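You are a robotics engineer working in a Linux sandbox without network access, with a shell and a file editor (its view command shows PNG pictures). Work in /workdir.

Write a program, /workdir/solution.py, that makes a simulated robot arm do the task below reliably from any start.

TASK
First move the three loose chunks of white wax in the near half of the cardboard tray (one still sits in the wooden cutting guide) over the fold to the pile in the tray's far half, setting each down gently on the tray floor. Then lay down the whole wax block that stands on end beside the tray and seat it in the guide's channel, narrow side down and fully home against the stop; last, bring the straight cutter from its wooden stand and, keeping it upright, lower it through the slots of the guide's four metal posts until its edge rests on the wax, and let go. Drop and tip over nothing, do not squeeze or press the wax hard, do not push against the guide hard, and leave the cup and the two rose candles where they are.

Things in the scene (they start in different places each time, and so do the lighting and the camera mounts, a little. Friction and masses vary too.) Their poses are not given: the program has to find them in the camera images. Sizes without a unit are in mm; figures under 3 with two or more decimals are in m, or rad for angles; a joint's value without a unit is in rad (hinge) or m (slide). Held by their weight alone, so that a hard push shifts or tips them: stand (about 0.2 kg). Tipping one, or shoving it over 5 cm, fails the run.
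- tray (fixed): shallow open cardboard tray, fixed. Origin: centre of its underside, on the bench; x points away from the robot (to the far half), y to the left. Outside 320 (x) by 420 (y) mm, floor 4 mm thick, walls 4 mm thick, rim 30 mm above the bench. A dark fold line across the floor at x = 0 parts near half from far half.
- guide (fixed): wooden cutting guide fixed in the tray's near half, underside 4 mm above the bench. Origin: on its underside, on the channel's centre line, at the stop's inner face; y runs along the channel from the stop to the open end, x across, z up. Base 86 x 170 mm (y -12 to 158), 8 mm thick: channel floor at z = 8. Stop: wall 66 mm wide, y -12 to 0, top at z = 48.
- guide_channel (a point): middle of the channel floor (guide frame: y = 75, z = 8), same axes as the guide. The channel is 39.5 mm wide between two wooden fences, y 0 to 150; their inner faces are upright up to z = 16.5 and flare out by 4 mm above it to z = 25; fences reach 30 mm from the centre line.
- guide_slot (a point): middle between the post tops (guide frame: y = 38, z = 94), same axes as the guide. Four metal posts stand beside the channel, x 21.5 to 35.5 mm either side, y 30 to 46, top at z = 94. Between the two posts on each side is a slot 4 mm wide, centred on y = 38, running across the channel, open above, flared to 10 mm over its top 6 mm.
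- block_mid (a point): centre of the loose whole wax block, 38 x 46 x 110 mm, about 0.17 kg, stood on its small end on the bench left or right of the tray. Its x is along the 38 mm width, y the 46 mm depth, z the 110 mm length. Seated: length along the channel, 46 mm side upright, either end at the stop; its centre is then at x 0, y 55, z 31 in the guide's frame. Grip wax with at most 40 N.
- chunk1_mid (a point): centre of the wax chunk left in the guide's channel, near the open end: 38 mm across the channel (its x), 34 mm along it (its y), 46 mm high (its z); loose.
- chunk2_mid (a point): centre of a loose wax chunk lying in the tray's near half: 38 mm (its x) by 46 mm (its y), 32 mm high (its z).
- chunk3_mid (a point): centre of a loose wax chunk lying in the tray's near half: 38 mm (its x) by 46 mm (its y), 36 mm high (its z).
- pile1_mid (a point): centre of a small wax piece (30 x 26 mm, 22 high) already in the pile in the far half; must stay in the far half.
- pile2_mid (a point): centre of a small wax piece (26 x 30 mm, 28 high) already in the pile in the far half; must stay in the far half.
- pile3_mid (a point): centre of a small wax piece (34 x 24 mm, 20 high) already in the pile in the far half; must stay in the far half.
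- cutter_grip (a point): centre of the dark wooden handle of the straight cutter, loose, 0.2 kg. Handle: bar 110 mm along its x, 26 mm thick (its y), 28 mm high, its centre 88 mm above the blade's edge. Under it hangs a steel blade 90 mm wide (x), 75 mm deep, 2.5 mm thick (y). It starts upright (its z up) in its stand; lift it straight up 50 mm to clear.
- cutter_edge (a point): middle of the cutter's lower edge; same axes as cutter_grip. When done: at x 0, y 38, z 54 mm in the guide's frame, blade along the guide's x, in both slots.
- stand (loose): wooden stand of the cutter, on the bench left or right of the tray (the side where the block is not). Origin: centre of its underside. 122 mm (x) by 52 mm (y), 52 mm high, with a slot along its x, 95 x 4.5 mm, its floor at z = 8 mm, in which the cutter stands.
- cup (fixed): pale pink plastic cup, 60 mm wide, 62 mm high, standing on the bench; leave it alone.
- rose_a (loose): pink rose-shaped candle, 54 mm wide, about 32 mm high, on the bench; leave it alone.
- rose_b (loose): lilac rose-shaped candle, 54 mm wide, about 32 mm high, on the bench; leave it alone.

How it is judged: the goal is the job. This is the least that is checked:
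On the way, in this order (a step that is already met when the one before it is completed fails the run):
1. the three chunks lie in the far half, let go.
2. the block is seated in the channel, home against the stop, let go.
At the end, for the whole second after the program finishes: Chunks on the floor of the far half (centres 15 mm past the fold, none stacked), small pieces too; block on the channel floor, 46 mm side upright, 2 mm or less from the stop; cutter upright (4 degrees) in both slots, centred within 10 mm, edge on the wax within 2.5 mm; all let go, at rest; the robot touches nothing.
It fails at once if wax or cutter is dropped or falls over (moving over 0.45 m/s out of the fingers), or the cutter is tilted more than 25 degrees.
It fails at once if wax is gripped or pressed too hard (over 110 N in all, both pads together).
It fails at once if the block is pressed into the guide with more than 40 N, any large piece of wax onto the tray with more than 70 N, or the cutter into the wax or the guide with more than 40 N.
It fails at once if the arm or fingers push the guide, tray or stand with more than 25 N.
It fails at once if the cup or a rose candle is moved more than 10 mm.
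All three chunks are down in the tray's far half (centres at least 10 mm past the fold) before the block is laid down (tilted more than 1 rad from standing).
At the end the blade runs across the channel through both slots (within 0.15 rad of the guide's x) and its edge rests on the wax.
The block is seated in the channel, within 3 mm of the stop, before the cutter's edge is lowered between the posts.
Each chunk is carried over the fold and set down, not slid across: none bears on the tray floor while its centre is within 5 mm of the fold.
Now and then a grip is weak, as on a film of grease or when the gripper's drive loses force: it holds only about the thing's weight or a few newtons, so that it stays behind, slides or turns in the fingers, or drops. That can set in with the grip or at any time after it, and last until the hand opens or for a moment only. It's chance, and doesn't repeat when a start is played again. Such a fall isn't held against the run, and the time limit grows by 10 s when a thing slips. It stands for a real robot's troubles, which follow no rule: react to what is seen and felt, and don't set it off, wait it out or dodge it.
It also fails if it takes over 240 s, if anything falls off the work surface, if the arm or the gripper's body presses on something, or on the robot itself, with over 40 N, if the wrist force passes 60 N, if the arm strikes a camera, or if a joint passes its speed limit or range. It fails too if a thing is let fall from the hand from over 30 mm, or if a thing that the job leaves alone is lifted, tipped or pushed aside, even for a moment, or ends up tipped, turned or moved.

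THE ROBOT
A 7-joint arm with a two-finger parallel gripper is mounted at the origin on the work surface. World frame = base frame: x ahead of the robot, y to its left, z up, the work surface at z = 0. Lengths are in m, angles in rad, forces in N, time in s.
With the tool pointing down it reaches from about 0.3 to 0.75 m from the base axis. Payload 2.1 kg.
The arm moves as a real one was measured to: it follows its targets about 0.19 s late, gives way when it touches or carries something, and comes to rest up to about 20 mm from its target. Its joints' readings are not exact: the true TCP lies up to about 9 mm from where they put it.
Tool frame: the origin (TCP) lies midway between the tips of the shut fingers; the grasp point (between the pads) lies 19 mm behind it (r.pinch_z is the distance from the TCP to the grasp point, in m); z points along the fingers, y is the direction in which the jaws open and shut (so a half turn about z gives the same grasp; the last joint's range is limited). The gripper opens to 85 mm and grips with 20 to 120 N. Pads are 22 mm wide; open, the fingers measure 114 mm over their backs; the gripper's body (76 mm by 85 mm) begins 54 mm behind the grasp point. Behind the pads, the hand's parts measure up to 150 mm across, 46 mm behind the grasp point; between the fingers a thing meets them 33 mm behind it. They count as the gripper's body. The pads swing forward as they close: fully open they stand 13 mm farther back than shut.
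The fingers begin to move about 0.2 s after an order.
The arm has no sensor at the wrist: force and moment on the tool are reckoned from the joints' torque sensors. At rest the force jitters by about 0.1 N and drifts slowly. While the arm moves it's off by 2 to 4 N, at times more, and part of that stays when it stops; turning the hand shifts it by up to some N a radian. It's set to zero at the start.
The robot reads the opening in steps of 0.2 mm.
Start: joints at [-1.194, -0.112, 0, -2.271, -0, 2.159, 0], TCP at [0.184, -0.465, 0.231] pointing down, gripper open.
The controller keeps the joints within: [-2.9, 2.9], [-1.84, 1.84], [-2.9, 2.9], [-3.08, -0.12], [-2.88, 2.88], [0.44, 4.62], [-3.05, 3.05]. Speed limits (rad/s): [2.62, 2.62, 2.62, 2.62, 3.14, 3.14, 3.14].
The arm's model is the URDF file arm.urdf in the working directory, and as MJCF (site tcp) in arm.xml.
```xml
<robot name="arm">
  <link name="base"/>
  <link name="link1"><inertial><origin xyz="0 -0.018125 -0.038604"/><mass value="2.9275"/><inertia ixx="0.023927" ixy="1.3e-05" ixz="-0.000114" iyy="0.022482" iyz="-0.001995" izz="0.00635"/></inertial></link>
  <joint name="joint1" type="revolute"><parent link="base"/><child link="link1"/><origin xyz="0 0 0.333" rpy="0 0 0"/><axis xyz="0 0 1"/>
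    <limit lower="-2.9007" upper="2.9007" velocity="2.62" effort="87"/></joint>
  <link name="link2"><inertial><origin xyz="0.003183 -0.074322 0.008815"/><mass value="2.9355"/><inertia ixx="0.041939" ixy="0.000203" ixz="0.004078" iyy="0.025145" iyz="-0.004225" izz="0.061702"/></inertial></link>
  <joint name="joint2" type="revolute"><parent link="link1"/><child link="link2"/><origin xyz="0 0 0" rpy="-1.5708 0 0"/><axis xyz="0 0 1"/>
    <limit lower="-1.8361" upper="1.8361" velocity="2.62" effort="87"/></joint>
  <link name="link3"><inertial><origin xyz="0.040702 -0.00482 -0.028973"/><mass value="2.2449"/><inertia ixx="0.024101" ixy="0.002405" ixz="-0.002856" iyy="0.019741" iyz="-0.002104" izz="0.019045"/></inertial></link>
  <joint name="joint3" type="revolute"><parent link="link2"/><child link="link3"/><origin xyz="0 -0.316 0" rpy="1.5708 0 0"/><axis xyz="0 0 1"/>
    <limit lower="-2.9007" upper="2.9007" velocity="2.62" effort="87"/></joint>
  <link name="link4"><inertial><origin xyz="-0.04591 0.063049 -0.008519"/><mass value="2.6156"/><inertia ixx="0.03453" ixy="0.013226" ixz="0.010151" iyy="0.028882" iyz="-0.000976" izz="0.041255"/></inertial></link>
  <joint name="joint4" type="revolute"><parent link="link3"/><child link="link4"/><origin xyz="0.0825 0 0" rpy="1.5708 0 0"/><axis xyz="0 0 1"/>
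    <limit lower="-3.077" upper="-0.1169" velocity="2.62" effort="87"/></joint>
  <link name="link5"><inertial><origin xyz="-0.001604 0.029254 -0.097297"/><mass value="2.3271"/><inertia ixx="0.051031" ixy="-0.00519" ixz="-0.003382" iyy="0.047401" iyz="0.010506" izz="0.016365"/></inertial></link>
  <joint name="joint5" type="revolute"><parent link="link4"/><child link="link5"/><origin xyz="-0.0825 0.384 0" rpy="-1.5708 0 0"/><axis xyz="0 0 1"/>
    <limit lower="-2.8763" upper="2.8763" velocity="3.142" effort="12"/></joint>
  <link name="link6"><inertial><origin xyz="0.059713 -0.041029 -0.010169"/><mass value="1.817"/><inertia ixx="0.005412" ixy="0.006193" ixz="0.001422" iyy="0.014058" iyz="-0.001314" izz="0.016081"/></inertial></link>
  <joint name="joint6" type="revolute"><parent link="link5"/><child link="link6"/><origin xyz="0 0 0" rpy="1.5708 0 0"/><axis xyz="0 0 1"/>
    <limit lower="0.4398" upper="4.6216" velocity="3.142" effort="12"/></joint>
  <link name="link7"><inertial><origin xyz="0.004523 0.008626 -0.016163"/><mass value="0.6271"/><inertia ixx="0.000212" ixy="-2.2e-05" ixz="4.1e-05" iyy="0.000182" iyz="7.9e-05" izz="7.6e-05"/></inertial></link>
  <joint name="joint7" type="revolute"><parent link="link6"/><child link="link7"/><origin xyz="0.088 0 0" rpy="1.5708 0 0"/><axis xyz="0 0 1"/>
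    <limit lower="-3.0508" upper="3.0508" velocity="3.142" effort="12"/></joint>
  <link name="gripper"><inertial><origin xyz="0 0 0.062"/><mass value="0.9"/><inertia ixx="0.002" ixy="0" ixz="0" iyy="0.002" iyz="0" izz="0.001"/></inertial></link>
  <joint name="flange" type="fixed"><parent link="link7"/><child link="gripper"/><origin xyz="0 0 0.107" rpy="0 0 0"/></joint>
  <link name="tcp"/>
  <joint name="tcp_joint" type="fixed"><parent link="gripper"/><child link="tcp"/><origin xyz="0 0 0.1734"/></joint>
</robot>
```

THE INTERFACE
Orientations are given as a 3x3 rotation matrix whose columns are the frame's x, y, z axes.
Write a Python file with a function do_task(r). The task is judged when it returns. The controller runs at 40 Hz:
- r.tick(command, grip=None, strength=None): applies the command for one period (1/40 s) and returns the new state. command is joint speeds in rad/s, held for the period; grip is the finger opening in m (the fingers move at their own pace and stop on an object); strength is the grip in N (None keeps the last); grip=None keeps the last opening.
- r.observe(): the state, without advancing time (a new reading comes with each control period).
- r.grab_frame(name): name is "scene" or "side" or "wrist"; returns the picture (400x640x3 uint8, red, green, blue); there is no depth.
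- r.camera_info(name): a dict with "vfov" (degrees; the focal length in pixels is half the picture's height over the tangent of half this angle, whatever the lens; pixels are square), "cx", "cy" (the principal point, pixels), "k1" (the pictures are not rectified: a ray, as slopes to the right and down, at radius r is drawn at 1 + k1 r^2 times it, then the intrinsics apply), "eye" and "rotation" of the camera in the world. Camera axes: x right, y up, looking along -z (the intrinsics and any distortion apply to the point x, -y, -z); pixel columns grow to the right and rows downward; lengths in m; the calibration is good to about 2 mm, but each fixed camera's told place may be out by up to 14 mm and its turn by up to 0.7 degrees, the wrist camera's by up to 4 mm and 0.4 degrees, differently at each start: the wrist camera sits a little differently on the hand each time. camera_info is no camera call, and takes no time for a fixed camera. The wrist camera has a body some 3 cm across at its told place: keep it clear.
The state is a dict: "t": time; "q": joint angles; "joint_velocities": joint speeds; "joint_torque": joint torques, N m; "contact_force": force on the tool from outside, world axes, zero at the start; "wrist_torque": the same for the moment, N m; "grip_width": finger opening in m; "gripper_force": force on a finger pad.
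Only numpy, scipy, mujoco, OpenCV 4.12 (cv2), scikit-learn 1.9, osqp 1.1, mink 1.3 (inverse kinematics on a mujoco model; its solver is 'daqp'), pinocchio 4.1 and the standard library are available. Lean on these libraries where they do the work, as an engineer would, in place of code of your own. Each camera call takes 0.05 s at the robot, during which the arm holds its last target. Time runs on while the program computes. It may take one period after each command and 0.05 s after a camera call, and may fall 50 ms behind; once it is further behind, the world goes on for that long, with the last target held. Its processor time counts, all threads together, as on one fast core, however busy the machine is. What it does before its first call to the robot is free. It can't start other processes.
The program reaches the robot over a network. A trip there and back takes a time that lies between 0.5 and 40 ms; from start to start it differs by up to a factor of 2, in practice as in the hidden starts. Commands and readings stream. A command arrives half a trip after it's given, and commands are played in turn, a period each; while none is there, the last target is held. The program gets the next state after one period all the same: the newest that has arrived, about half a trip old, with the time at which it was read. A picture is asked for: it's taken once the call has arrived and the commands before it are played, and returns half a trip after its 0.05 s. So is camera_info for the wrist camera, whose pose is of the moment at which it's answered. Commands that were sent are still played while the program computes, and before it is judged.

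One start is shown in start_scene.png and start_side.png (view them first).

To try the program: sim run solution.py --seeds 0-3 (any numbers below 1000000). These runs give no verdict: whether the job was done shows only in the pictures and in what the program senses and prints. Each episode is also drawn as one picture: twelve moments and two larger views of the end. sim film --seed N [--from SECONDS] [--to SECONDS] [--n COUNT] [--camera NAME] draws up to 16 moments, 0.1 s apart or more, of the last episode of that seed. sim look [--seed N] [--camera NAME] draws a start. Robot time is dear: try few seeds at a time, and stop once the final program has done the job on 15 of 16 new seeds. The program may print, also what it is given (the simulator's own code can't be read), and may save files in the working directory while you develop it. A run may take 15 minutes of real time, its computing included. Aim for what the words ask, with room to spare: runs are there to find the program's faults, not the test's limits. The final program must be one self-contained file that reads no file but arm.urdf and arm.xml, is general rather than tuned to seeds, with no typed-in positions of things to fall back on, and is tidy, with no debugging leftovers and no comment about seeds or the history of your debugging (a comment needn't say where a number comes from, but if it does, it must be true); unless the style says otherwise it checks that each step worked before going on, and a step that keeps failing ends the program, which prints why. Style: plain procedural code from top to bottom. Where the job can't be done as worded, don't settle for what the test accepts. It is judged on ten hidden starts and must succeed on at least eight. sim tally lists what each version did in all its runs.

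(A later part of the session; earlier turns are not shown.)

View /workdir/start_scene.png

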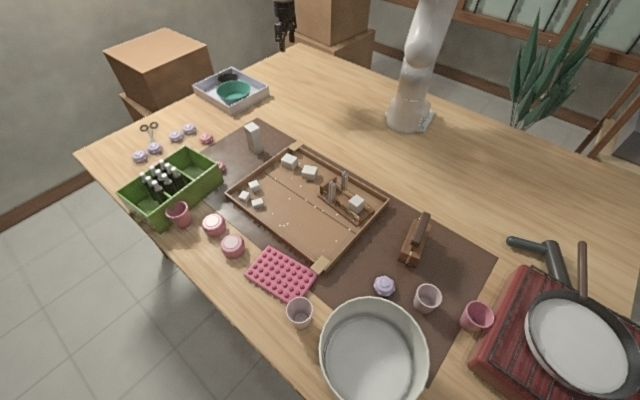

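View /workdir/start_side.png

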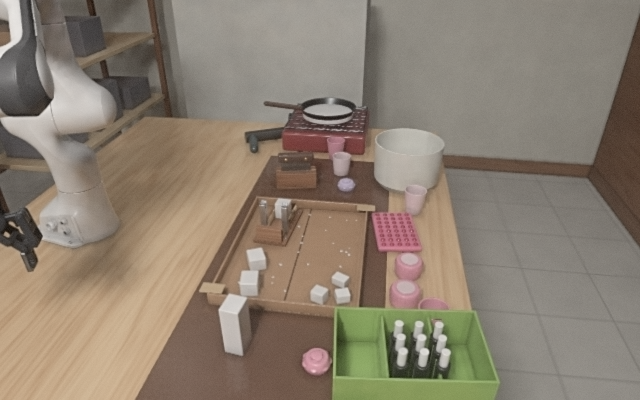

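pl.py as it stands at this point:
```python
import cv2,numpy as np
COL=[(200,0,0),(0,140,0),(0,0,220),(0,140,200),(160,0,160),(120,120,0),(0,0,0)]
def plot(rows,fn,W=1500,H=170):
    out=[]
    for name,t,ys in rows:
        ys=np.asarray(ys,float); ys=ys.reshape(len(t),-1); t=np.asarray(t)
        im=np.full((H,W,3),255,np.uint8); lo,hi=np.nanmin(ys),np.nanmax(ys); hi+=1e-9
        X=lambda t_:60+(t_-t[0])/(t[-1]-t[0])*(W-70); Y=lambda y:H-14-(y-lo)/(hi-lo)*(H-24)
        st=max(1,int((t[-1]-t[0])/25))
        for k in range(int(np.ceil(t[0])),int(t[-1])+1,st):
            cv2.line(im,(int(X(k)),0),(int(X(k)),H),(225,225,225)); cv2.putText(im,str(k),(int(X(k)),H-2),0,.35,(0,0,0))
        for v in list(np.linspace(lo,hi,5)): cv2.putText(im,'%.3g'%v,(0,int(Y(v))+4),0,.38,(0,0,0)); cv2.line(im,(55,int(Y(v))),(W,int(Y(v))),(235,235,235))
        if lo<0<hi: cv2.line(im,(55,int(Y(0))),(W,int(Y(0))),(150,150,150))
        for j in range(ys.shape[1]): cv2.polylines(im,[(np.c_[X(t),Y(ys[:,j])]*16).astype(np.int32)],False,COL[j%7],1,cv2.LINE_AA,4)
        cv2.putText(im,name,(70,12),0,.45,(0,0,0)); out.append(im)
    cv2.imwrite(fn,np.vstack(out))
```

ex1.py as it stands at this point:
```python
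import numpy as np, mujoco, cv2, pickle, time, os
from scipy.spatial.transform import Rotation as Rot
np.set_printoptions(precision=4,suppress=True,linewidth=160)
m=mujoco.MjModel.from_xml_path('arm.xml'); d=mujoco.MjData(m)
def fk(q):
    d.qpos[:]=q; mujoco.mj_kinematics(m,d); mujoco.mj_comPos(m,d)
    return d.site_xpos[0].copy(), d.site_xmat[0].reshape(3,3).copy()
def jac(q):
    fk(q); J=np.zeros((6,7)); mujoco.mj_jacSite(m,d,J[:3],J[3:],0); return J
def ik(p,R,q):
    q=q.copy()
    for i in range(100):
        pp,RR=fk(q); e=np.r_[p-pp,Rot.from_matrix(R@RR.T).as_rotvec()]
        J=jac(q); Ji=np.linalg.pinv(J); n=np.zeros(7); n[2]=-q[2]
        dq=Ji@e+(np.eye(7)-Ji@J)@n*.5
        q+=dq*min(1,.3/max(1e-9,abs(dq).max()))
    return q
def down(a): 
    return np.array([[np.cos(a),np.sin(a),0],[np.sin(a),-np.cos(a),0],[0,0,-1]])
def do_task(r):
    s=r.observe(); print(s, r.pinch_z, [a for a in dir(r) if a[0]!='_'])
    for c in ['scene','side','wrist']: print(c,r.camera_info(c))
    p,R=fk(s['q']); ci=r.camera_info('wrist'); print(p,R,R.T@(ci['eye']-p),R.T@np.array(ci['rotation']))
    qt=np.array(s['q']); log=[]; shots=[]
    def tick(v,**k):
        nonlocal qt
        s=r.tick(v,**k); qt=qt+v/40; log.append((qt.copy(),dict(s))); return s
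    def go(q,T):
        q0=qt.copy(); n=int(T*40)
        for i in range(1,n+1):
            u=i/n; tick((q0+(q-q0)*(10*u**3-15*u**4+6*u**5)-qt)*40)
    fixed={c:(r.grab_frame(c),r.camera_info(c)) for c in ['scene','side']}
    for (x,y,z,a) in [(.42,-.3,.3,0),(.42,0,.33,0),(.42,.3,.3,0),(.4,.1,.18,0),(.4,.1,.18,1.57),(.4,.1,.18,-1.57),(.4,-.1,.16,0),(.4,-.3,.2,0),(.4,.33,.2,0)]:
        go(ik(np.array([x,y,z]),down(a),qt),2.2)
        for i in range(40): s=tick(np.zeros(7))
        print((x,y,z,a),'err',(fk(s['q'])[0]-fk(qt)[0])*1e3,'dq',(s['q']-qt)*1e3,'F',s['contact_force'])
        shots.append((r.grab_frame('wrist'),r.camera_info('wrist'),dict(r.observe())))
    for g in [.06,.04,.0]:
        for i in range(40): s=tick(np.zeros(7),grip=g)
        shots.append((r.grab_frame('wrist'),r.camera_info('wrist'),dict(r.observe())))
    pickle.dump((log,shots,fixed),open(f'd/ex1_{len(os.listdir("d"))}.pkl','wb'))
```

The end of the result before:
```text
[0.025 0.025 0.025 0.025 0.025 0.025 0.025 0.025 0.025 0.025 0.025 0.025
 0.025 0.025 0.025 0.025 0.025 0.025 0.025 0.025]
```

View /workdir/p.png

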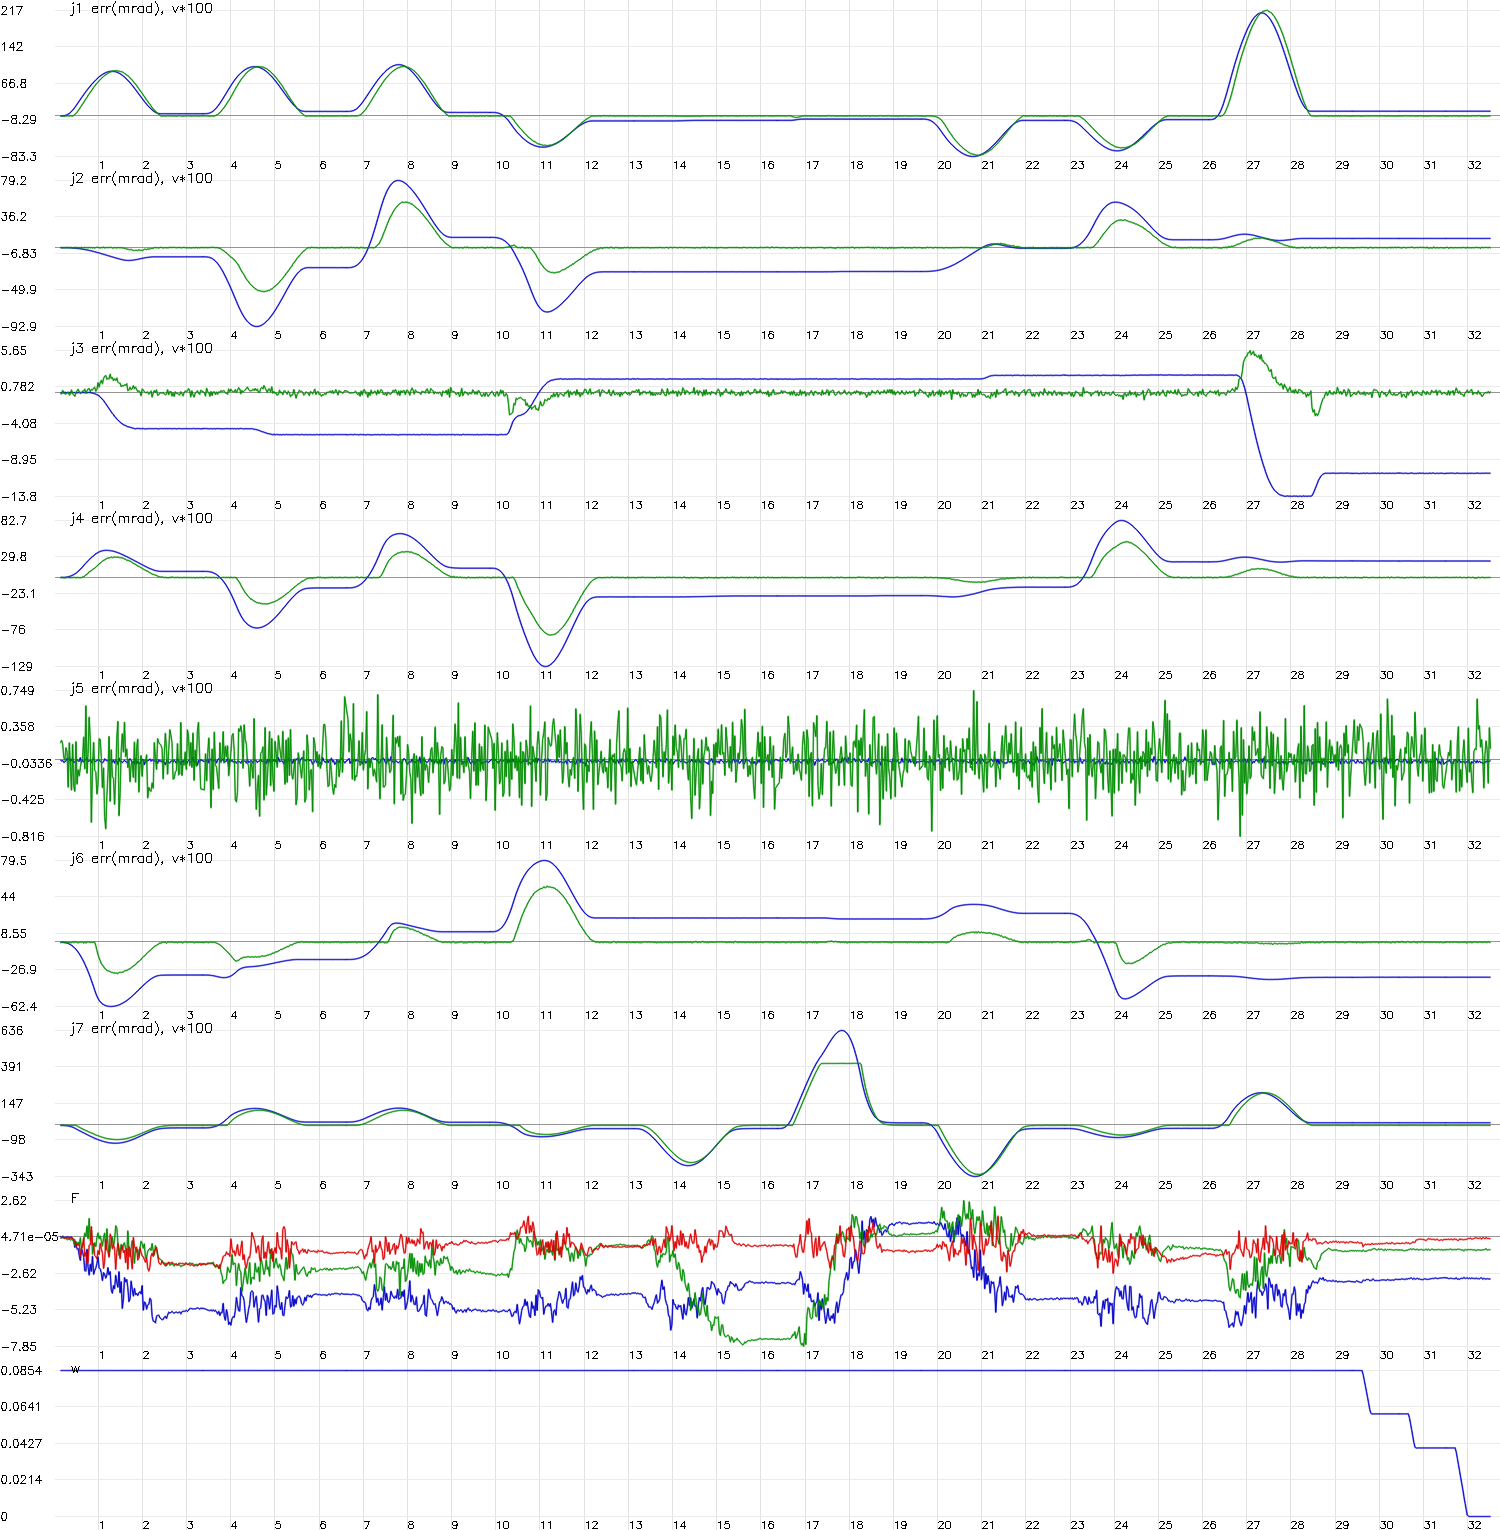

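```bash
cd /workdir; python - <<'E'
s=open('ex1.py').read()
s=s[:s.index('def do_task')]
s=s.replace("n[2]=-q[2]","n[2]=-.3*q[2]")
s+='''
def ori(a,b): return down(a)@Rot.from_rotvec([0,b,0]).as_matrix()
VIEWS=[(.45,-.3,.3,0,0),(.48,0,.36,0,0),(.47,.3,.3,0,0),(.5,.08,.17,0,0),(.5,.08,.25,0,.3),(.44,.08,.2,0,-.4),(.45,.16,.17,1.57,0),(.45,.12,.15,1.57,-.78),(.45,.08,.2,1.57,.4),(.45,.12,.2,.8,0),(.45,0.02,.17,-1.57,0),(.45,.05,.2,-.8,-.3),(.5,-.1,.14,0,0),(.6,-.05,.2,0,0),(.47,-.3,.2,0,0),(.44,-.3,.2,0,.7),(.47,.3,.2,0,0),(.44,.3,.2,0,.7)]
def do_task(r):
    s=r.observe()
    qt=np.array(s['q']); log=[]; shots=[]
    def tick(v,**k):
        nonlocal qt
        s=r.tick(v,**k); qt=qt+v/40; log.append((qt.copy(),dict(s))); return s
    def go(q,T):
        q0=qt.copy(); n=int(T*40)
        for i in range(1,n+1):
            u=i/n; tick((q0+(q-q0)*(10*u**3-15*u**4+6*u**5)-qt)*40)
    fixed={c:(r.grab_frame(c),r.camera_info(c)) for c in ['scene','side']}
    for (x,y,z,a,b) in VIEWS:
        q=ik(np.array([x,y,z]),ori(a,b),qt)
        go(q,max(1.5,abs(q-qt).max()*1.3))
        for i in range(24): s=tick(np.zeros(7))
        shots.append((r.grab_frame('wrist'),r.camera_info('wrist'),dict(r.observe())))
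    go(ik(np.array([.45,0,.3]),ori(0,0),qt),2)
    q0=qt.copy(); rng=np.random.default_rng(len(os.listdir('d')))
    for k in range(10):
        go(q0+rng.uniform(-1,1,7)*(.08 if k%2 else .04),.3 if k%3==0 else .9)
        for i in range(12): s=tick(np.zeros(7))
    pickle.dump((log,shots,fixed),open(f'd/ex2_{len(os.listdir("d"))}.pkl','wb'))
'''
open('ex2.py','w').write(s)
E
python - <<'E'
from ex2 import *
q=np.array([-1.194,-.112,0,-2.271,0,2.159,0])
for (x,y,z,a,b) in VIEWS:
    q=ik(np.array([x,y,z]),ori(a,b),q); p,R=fk(q); print(q,R[:,2],p+R@[-.076,.0175,-.142])
E
```

```text
[-0.5881 -0.0494  0.0001 -2.017  -0.      1.9675 -0.588 ] [-0.  0. -1.] [ 0.374  -0.3175  0.442 ]
[-0.0006 -0.2563  0.0005 -2.0876  0.0001  1.8313 -0.0001] [-0. -0. -1.] [ 0.404  -0.0175  0.502 ]
[ 0.5679  0.0011  0.0002 -1.9567 -0.      1.9578  0.5681] [ 0.  0. -1.] [0.394  0.2825 0.442 ]
[ 0.1588 -0.0082 -0.0001 -2.3227 -0.      2.3145  0.1587] [-0. -0. -1.] [0.424  0.0625 0.312 ]
[ 0.1748 -0.3014  0.     -2.522  -0.0877  2.5145  0.2382] [ 0.2955 -0.     -0.9553] [0.3854 0.0625 0.3632]
[ 0.1465  0.0885 -0.     -2.0808  0.0581  1.7728  0.1234] [-0.3894  0.     -0.9211] [0.4253 0.0625 0.3604]
[ 0.3416 -0.0882  0.0001 -2.4186 -0.      2.3305 -1.2284] [-0. -0. -1.] [0.4674 0.084  0.312 ]
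[ 0.5902  0.2383  0.0001 -2.1426 -0.6464  1.8181 -0.6315] [-0.0006 -0.7033 -0.7109] [0.4675 0.1658 0.3044]
[-0.0071 -0.186  -0.0004 -2.4716  0.5092  2.2165 -1.9022] [ 0.0003  0.3894 -0.9211] [ 0.4674 -0.0453  0.3012]
[ 0.2603 -0.1707  0.0003 -2.4235  0.      2.2528 -0.5394] [-0. -0. -1.] [0.4096 0.0533 0.342 ]
[ 0.0443 -0.1658  0.0001 -2.506   0.      2.3402  1.6144] [-0. -0. -1.] [0.4324 0.096  0.312 ]
[-0.0021 -0.052  -0.0001 -2.2672  0.2339  1.9921  0.6778] [-0.2059  0.212  -0.9553] [0.4161 0.0598 0.3581]
[-0.1974  0.053  -0.     -2.3356 -0.      2.3887 -0.1974] [ 0. -0. -1.] [ 0.424  -0.1175  0.282 ]
[-0.0832  0.2165  0.     -1.9399 -0.      2.1564 -0.0831] [ 0. -0. -1.] [ 0.524  -0.0675  0.342 ]
[-0.568   0.0908 -0.0001 -2.1107  0.      2.2015 -0.5681] [ 0. -0. -1.] [ 0.394  -0.3175  0.342 ]
[-0.6646 -0.1636 -0.0002 -2.5796  1.2588  2.7108 -1.7698] [ 0.6442  0.     -0.7648] [ 0.2904 -0.3175  0.2596]
[-2.2663 -2.4123  0.2568 -2.0896  2.6651  0.3779  0.2347] [-0. -0. -1.] [0.394  0.2825 0.342 ]
[-2.2003 -3.0135 -0.     -2.6576  2.4446  0.9463  0.3546] [ 0.6442 -0.     -0.7648] [0.2904 0.2825 0.2596]
```

```bash
cd /workdir; sed -i 's/q=ik(np.array(\[x,y,z\]),ori(a,b),qt)/q=ik(np.array([x,y,z]),ori(a,b),np.array([np.arctan2(y,x),0,0,-2.2,0,2.2,np.arctan2(y,x)-a]))/; s/(.44,-.3,.2,0,.7)/(.44,-.3,.2,-.3,.7)/; s/(.44,.3,.2,0,.7)/(.44,.3,.2,.3,.7)/' ex2.py
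python - <<'E'
from ex2 import *
for (x,y,z,a,b) in VIEWS[-5:]:
    q=ik(np.array([x,y,z]),ori(a,b),np.array([np.arctan2(y,x),0,0,-2.2,0,2.2,np.arctan2(y,x)-a])); print(q)
E
sim run ex2.py --seeds 2-4; ls d
```

```text
[-0.0831  0.2165 -0.     -1.9399 -0.      2.1564 -0.0831]
[-0.5681  0.0908 -0.     -2.1107 -0.      2.2015 -0.5681]
[-0.503  -0.1664 -0.0007 -2.6065  1.4811  3.0105 -1.6372]
[ 0.5681  0.0908 -0.     -2.1107 -0.      2.2015  0.5681]
[ 0.503  -0.1664  0.0007 -2.6065 -1.4812  3.0105  1.6372]
seed 2: ran (55.98 s, 0.05 s of it while the program computed)
  peaks (forces smoothed over 0.04 s; joint_speed as a share of its limit): {'wrist_N': 2.19, 'joint_speed': 0.49}
seed 3: ran (56.01 s, 0.07 s of it while the program computed)
  peaks (forces smoothed over 0.04 s; joint_speed as a share of its limit): {'wrist_N': 2.18, 'joint_speed': 0.49}
seed 4: ran (56.0 s, 0.06 s of it while the program computed)
  peaks (forces smoothed over 0.04 s; joint_speed as a share of its limit): {'wrist_N': 2.21, 'joint_speed': 0.49}
seed 2 drawn, picture: /workdir/pics/film_5_2.png
seed 3 drawn, picture: /workdir/pics/film_5_3.png
seed 4 drawn, picture: /workdir/pics/film_5_4.png
3 run
ex1_0.pkl
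ex1_1.pkl
ex2_2.pkl
ex2_3.pkl
ex2_4.pkl
```

```bash
cd /workdir; python -c "
import cv2,numpy as np,pickle
log,sh,fx=pickle.load(open(f'd/ex2_2.pkl','rb'))
im=[s[0][...,::-1] for s in sh]
cv2.imwrite(f'm0.png',np.vstack([np.hstack(im[i:i+3]) for i in range(3,18,3)]))"
cat > a2.py <<'E'
import pickle; from pl import *; from ex2 import *
from scipy.optimize import least_squares
from scipy.signal import savgol_filter
D=[]
for f in ['ex2_2','ex2_3','ex2_4']:
    log,sh,fx=pickle.load(open(f'd/{f}.pkl','rb'))
    qt=np.array([l[0] for l in log]); g=lambda k:np.array([l[1][k] for l in log]); t=g('t');q=g('q');v=g('joint_velocities')
    print(t[:5], np.unique(np.round(np.diff(t),3),return_counts=True))
    a=np.gradient(v,.025,axis=0); J=np.array([jac(x) for x in q]); Ma=[];G=[]
    for i in range(len(q)):
        d.qpos[:]=q[i];d.qvel[:]=v[i];d.qacc[:]=a[i];mujoco.mj_inverse(m,d); ta=d.qfrc_inverse.copy()
        d.qvel[:]=0;d.qacc[:]=0;mujoco.mj_inverse(m,d); Ma.append(ta-d.qfrc_inverse);G.append(d.qfrc_inverse.copy())
    D.append((qt,q,v,J,np.array(Ma),np.array(G)))
def res(x,full=False):
    Kq,Kx,Dq,Dx,fc,b,gl,fl=x[:7],x[7:9].repeat(3),x[9:16],x[16:18].repeat(3),x[18:25],x[25:32],x[32:39],x[39:46]
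    out=[]
    for k,(qt,q,v,J,Ma,G) in enumerate(D):
        i=np.arange(len(q)); qd=np.stack([np.interp(i-x[46+k],i,qt[:,j]) for j in range(7)],1)
        e=qd-q
        tau=Kq*e-Dq*v+np.einsum('nij,ni->nj',J,Kx*np.einsum('nij,nj->ni',J,e)-Dx*np.einsum('nij,nj->ni',J,v))-Ma+b+gl*G
        r=(tau-(fc+fl*abs(G))*np.sign(v))
        out.append((r,tau,v) if full else r[abs(v)>.015])
    return out if full else np.concatenate(out+[1e-1*gl,1e-1*fl,[x[7]-750]])
x0=np.r_[40,30,50,25,35,25,10,750,15,4,6,5,5,3,2,1,37,2,np.ones(7)*.5,np.zeros(21),1,1,1]
s=least_squares(lambda x:res(x)[:-1],x0,loss='soft_l1',f_scale=.05,x_scale='jac');x=s.x
for n,a,b in [('Kq',0,7),('Kx',7,9),('Dq',9,16),('Dx',16,18),('fc',18,25),('b',25,32),('gl',32,39),('fl',39,46),('del',46,49)]: print(n,x[a:b])
print(np.std(s.fun)); np.save('dyn.npy',x)
r,tau,v=res(x,True)[0]; t=np.arange(len(r))/40
plot([(f'j{j+1}',t,np.c_[tau[:,j],np.where(abs(v[:,j])>.015,r[:,j],0),np.clip(v[:,j],-.3,.3)]) for j in range(7)],'p.png')
E
python a2.py
```

View /workdir/p.png

View /workdir/m0.png

```text
[0.1333 0.1583 0.1833 0.2083 0.2333] (array([0.025, 0.075, 0.083]), array([2122,    7,   11]))
[0.1333 0.1583 0.1833 0.2083 0.2333] (array([0.025, 0.075, 0.083]), array([2122,    6,   12]))
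[0.1333 0.1583 0.1833 0.2083 0.2333] (array([0.025, 0.075, 0.083]), array([2122,    5,   13]))
Kq [58.0455 33.118  21.8895 11.0545 12.6248 18.3112  2.7159]
Kx [160.0657   2.5552]
Dq [8.3699 6.7579 3.3158 2.6399 1.6721 2.0866 0.3802]
Dx [22.2115  0.4543]
fc [0.6251 0.4651 0.0304 0.2877 0.36   0.6145 0.0988]
b [ 0.1553  0.4794  0.1577  0.3728 -0.0248  0.2614 -0.0085]
gl [ 0.      0.0001  0.5795 -0.0204 -0.0063 -0.0775 -0.1326]
fl [ 0.      0.0112  0.188   0.0071 -0.0782  0.0005  0.2884]
del [1.2303 1.2324 1.2283]
0.24564767775858626
```

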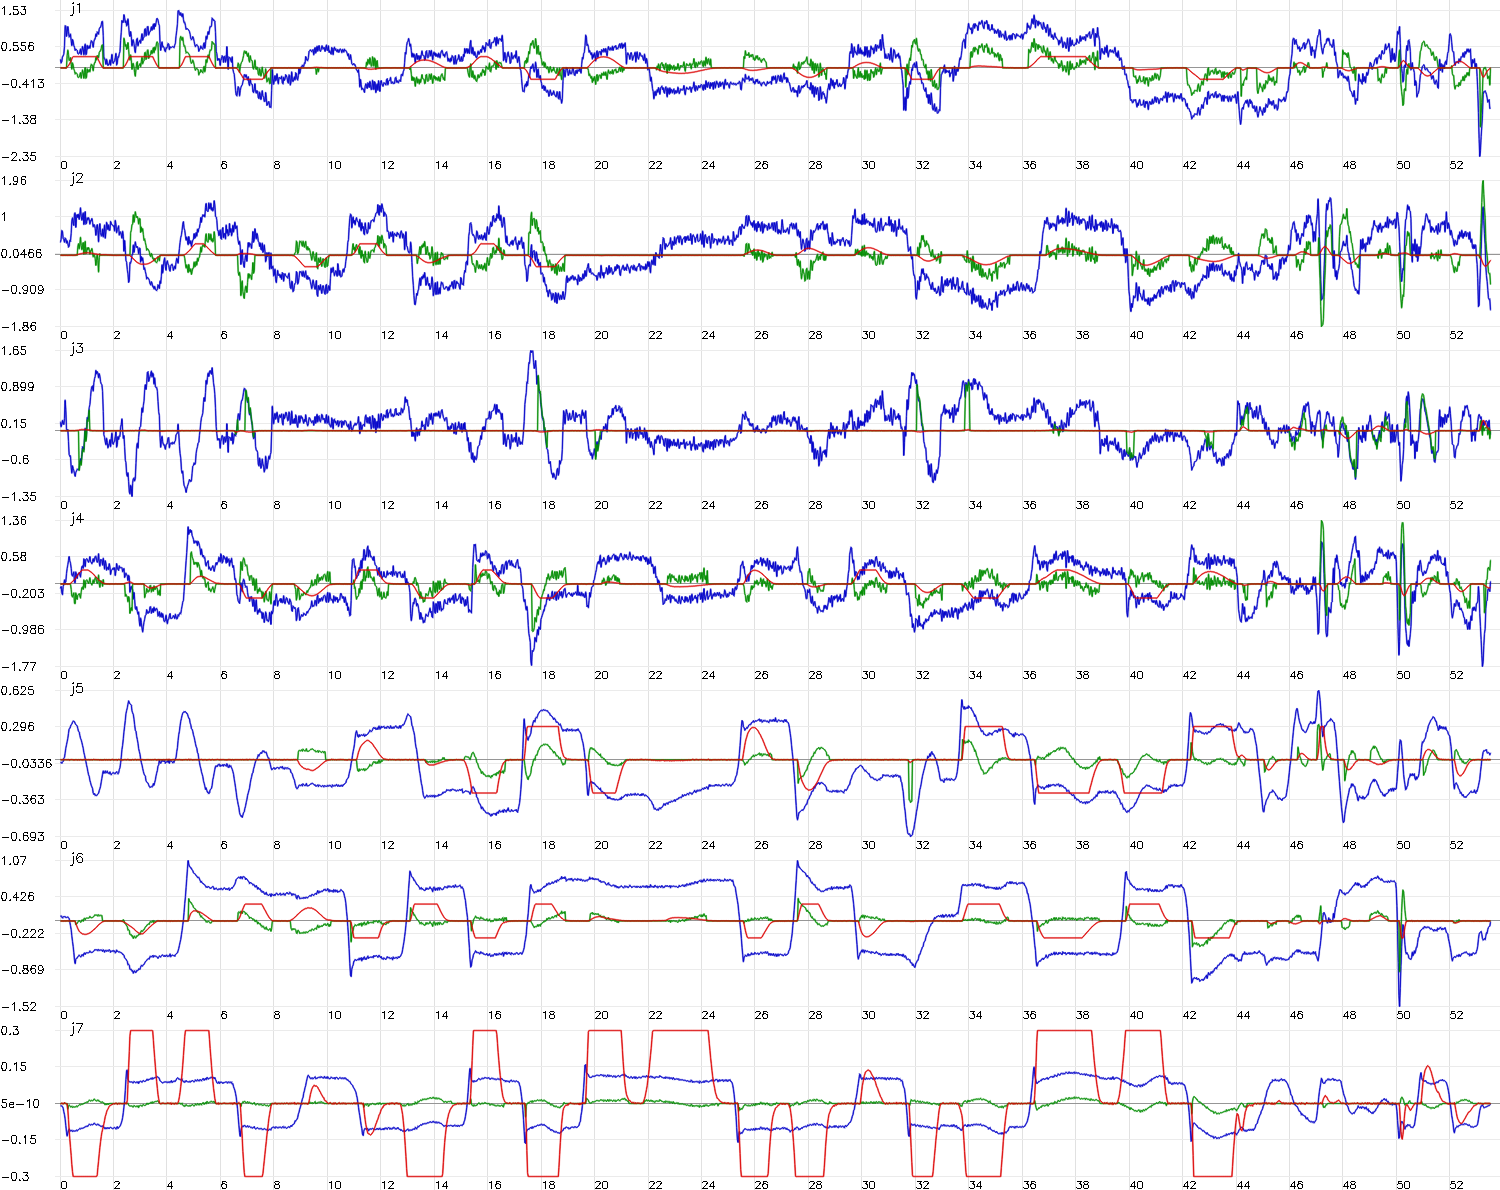

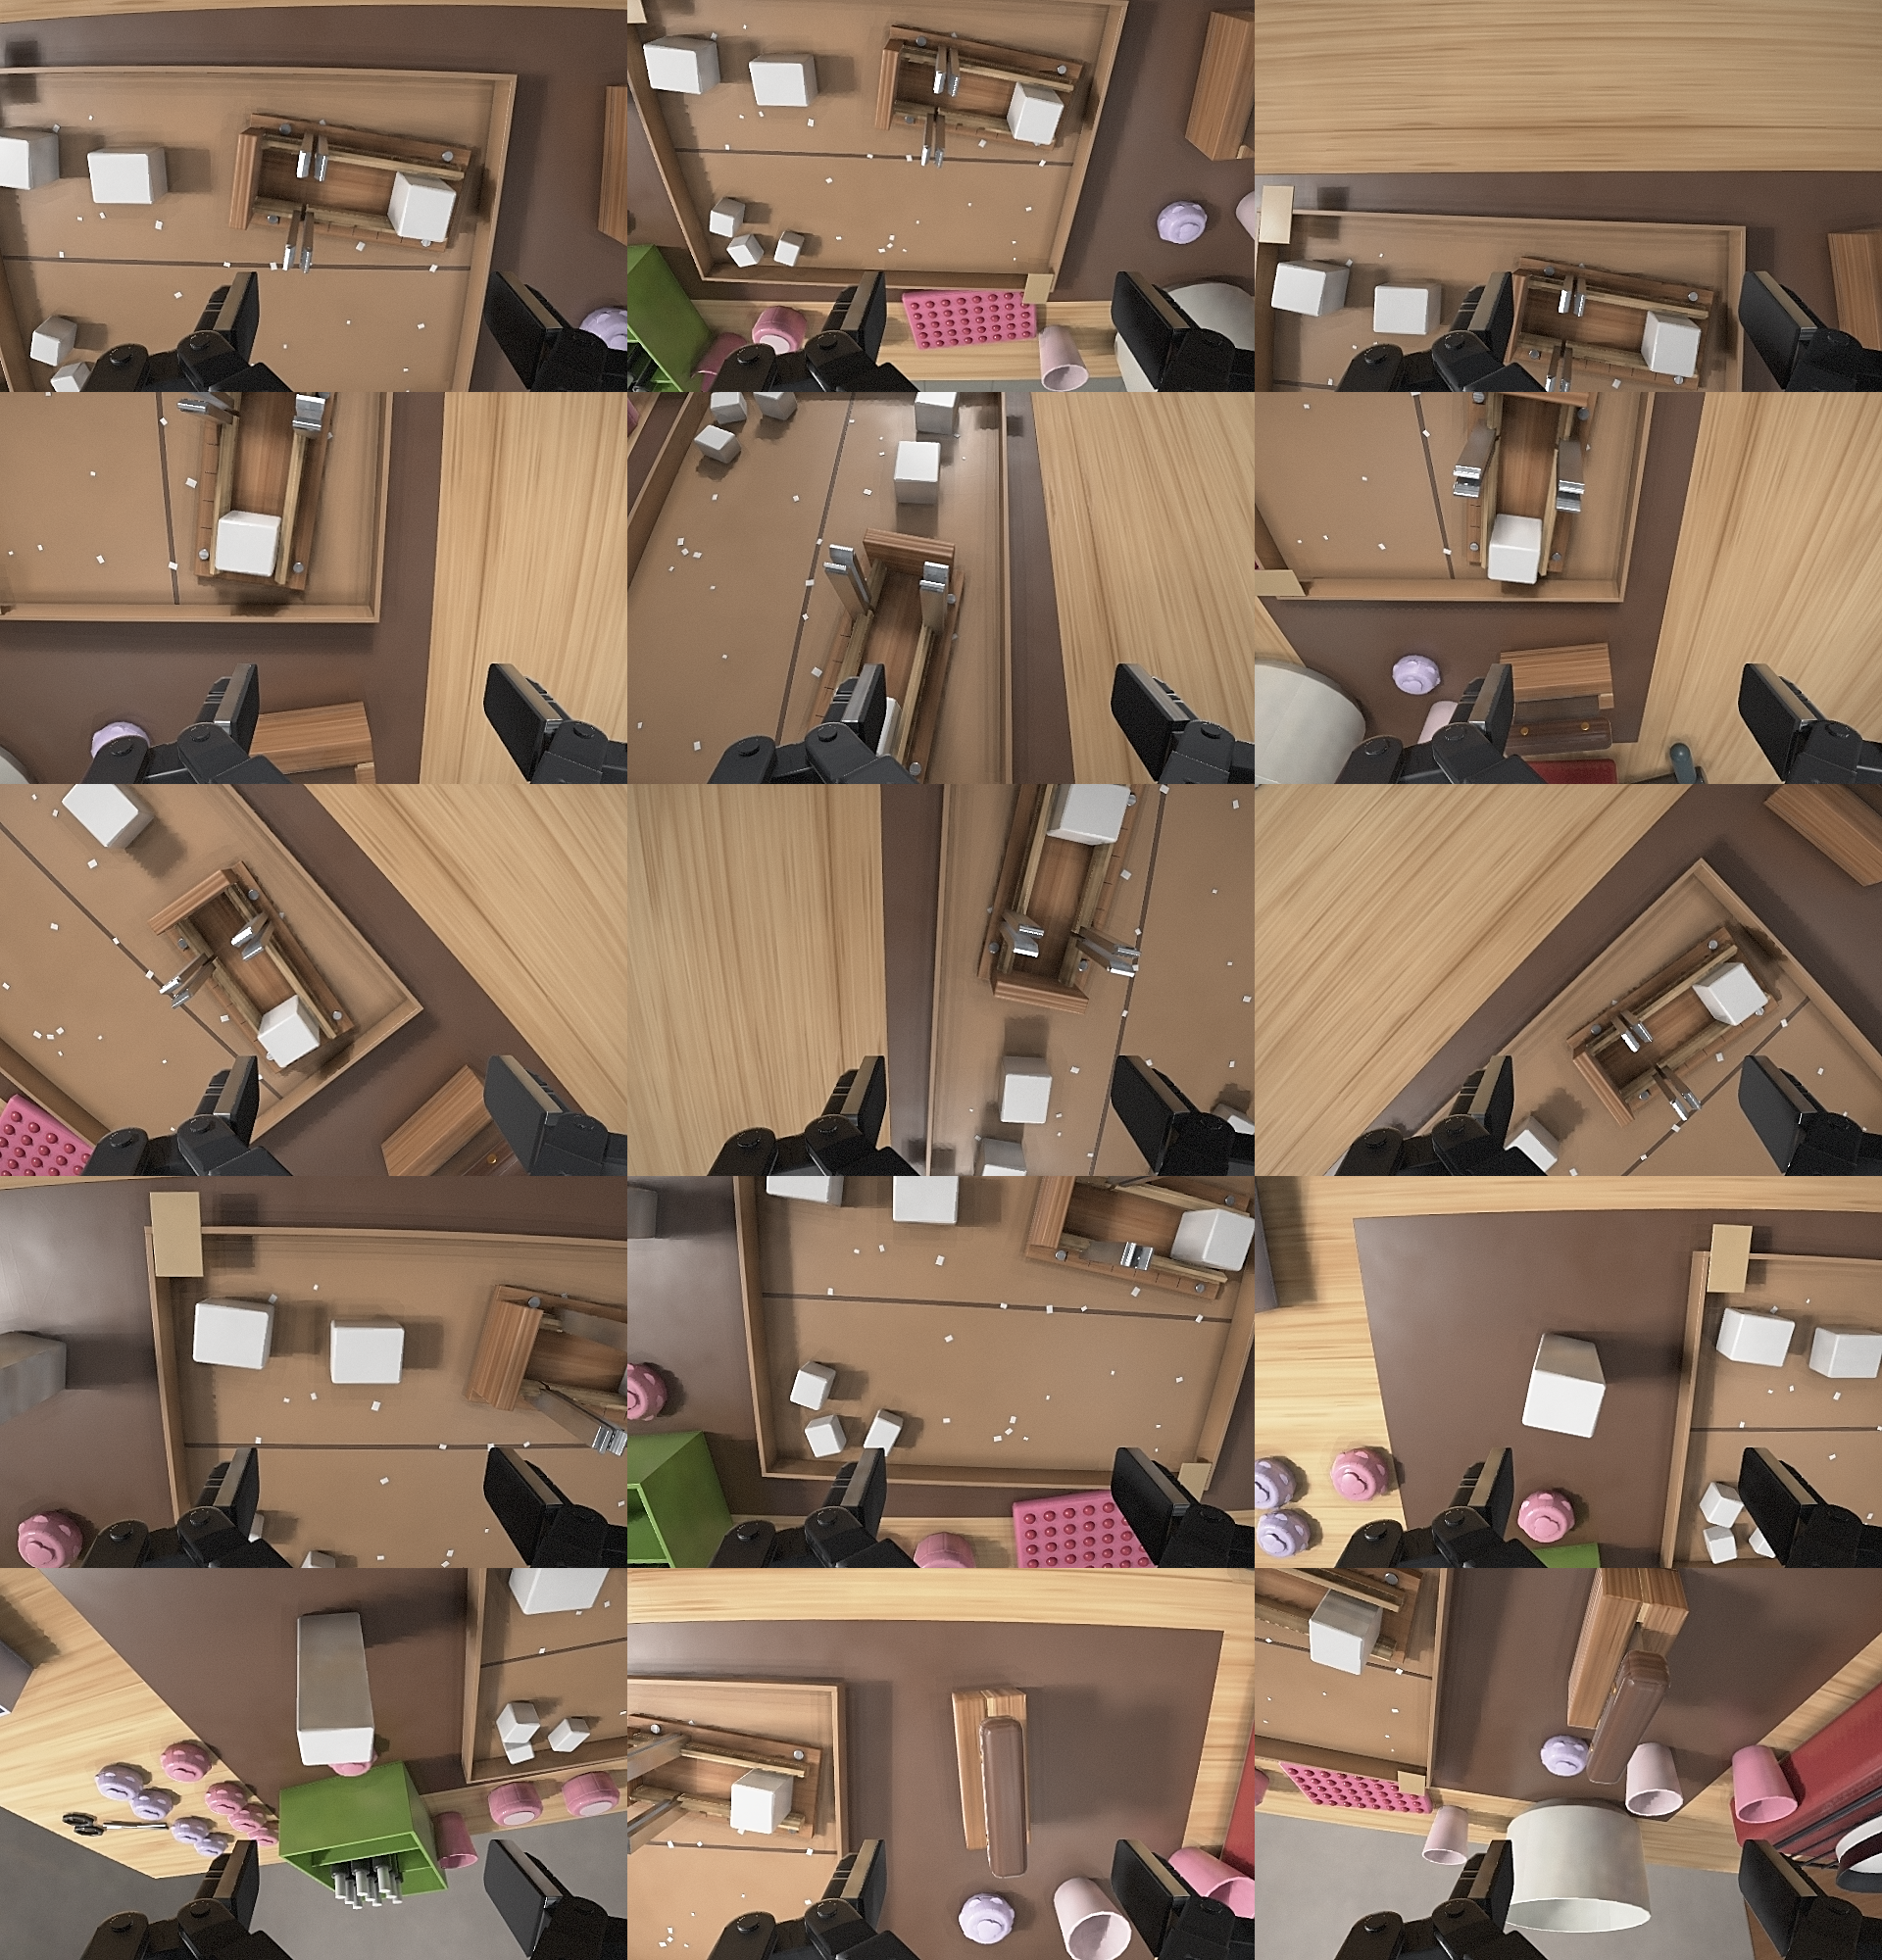

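```bash
cd /workdir; cat > a3.py <<'E'
exec(open('a2.py').read().split('def res')[0])
def res(x,full=False):
    Kq,Kx,Dq,Dx,fc,b,fs,fl=x[:7],x[7:9].repeat(3),x[9:16],x[16:18].repeat(3),x[18:25],x[25:32],x[32:39],x[39:46]
    out=[]
    for k,(qt,q,v,J,Ma,G) in enumerate(D[:1]):
        i=np.arange(len(q)); qd=np.stack([np.interp(i-x[46],i,qt[:,j]) for j in range(7)],1)
        v=np.gradient(q,.025,axis=0)
        e=qd-q
        tau=Kq*e-Dq*v+np.einsum('nij,ni->nj',J,Kx*np.einsum('nij,nj->ni',J,e)-Dx*np.einsum('nij,nj->ni',J,v))-Ma*x[47]+b
        r=(tau-(fc+fl*abs(G))*np.sign(v))
        Kd=Kq+np.einsum('nij,i,nij->j',J,Kx,J)/len(q)
        mov=abs(v)>.015; mov=mov&np.roll(mov,4,0)&np.roll(mov,2,0)&np.roll(mov,-1,0)
        out.append((r,tau,v,mov) if full else (r/Kd)[mov]*1e3)
    return out if full else np.concatenate(out+[10*(fs),10*fl,[100*(x[47]-1)]])
x0=np.r_[40,30,50,25,35,25,10,750,15,4,6,5,5,3,2,1,37,2,np.ones(7)*.5,np.zeros(21),1,1]
s=least_squares(res,x0,loss='soft_l1',f_scale=1,x_scale='jac');x=s.x
for n,a,b in [('Kq',0,7),('Kx',7,9),('Dq',9,16),('Dx',16,18),('fc',18,25),('b',25,32),('fl',39,46),('del',46,49)]: print(n,x[a:b])
print(np.std(s.fun)); np.save('dyn.npy',x)
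r,tau,v,mov=res(x,True)[0]; t=np.arange(len(r))/40
plot([(f'j{j+1}',t,np.c_[tau[:,j],np.where(mov[:,j],r[:,j],0),np.clip(v[:,j],-.3,.3)]) for j in range(7)],'p.png')
E
python a3.py
```

View /workdir/p.png

```text
[0.1333 0.1583 0.1833 0.2083 0.2333] (array([0.025, 0.075, 0.083]), array([2122,    7,   11]))
[0.1333 0.1583 0.1833 0.2083 0.2333] (array([0.025, 0.075, 0.083]), array([2122,    6,   12]))
[0.1333 0.1583 0.1833 0.2083 0.2333] (array([0.025, 0.075, 0.083]), array([2122,    5,   13]))
Kq [91.4227 42.407  91.2282 26.032  54.7347 43.8514  9.5716]
Kx [300.0243  15.4962]
Dq [ 9.7127  7.331  13.392   5.1732  5.0314  3.3209  0.9362]
Dx [28.4877  1.9687]
fc [ 0.8926  0.8283 -0.1655 -0.1478  1.4777  1.9789  0.4524]
b [ 0.2343  0.7209 -0.0022 -0.0308 -0.1242  0.2133 -0.0363]
fl [ 0.      0.0113  1.1182  0.0416 -0.3954 -0.1488 -0.4241]
del [2.9439 0.9979]
2.114823346814187
```

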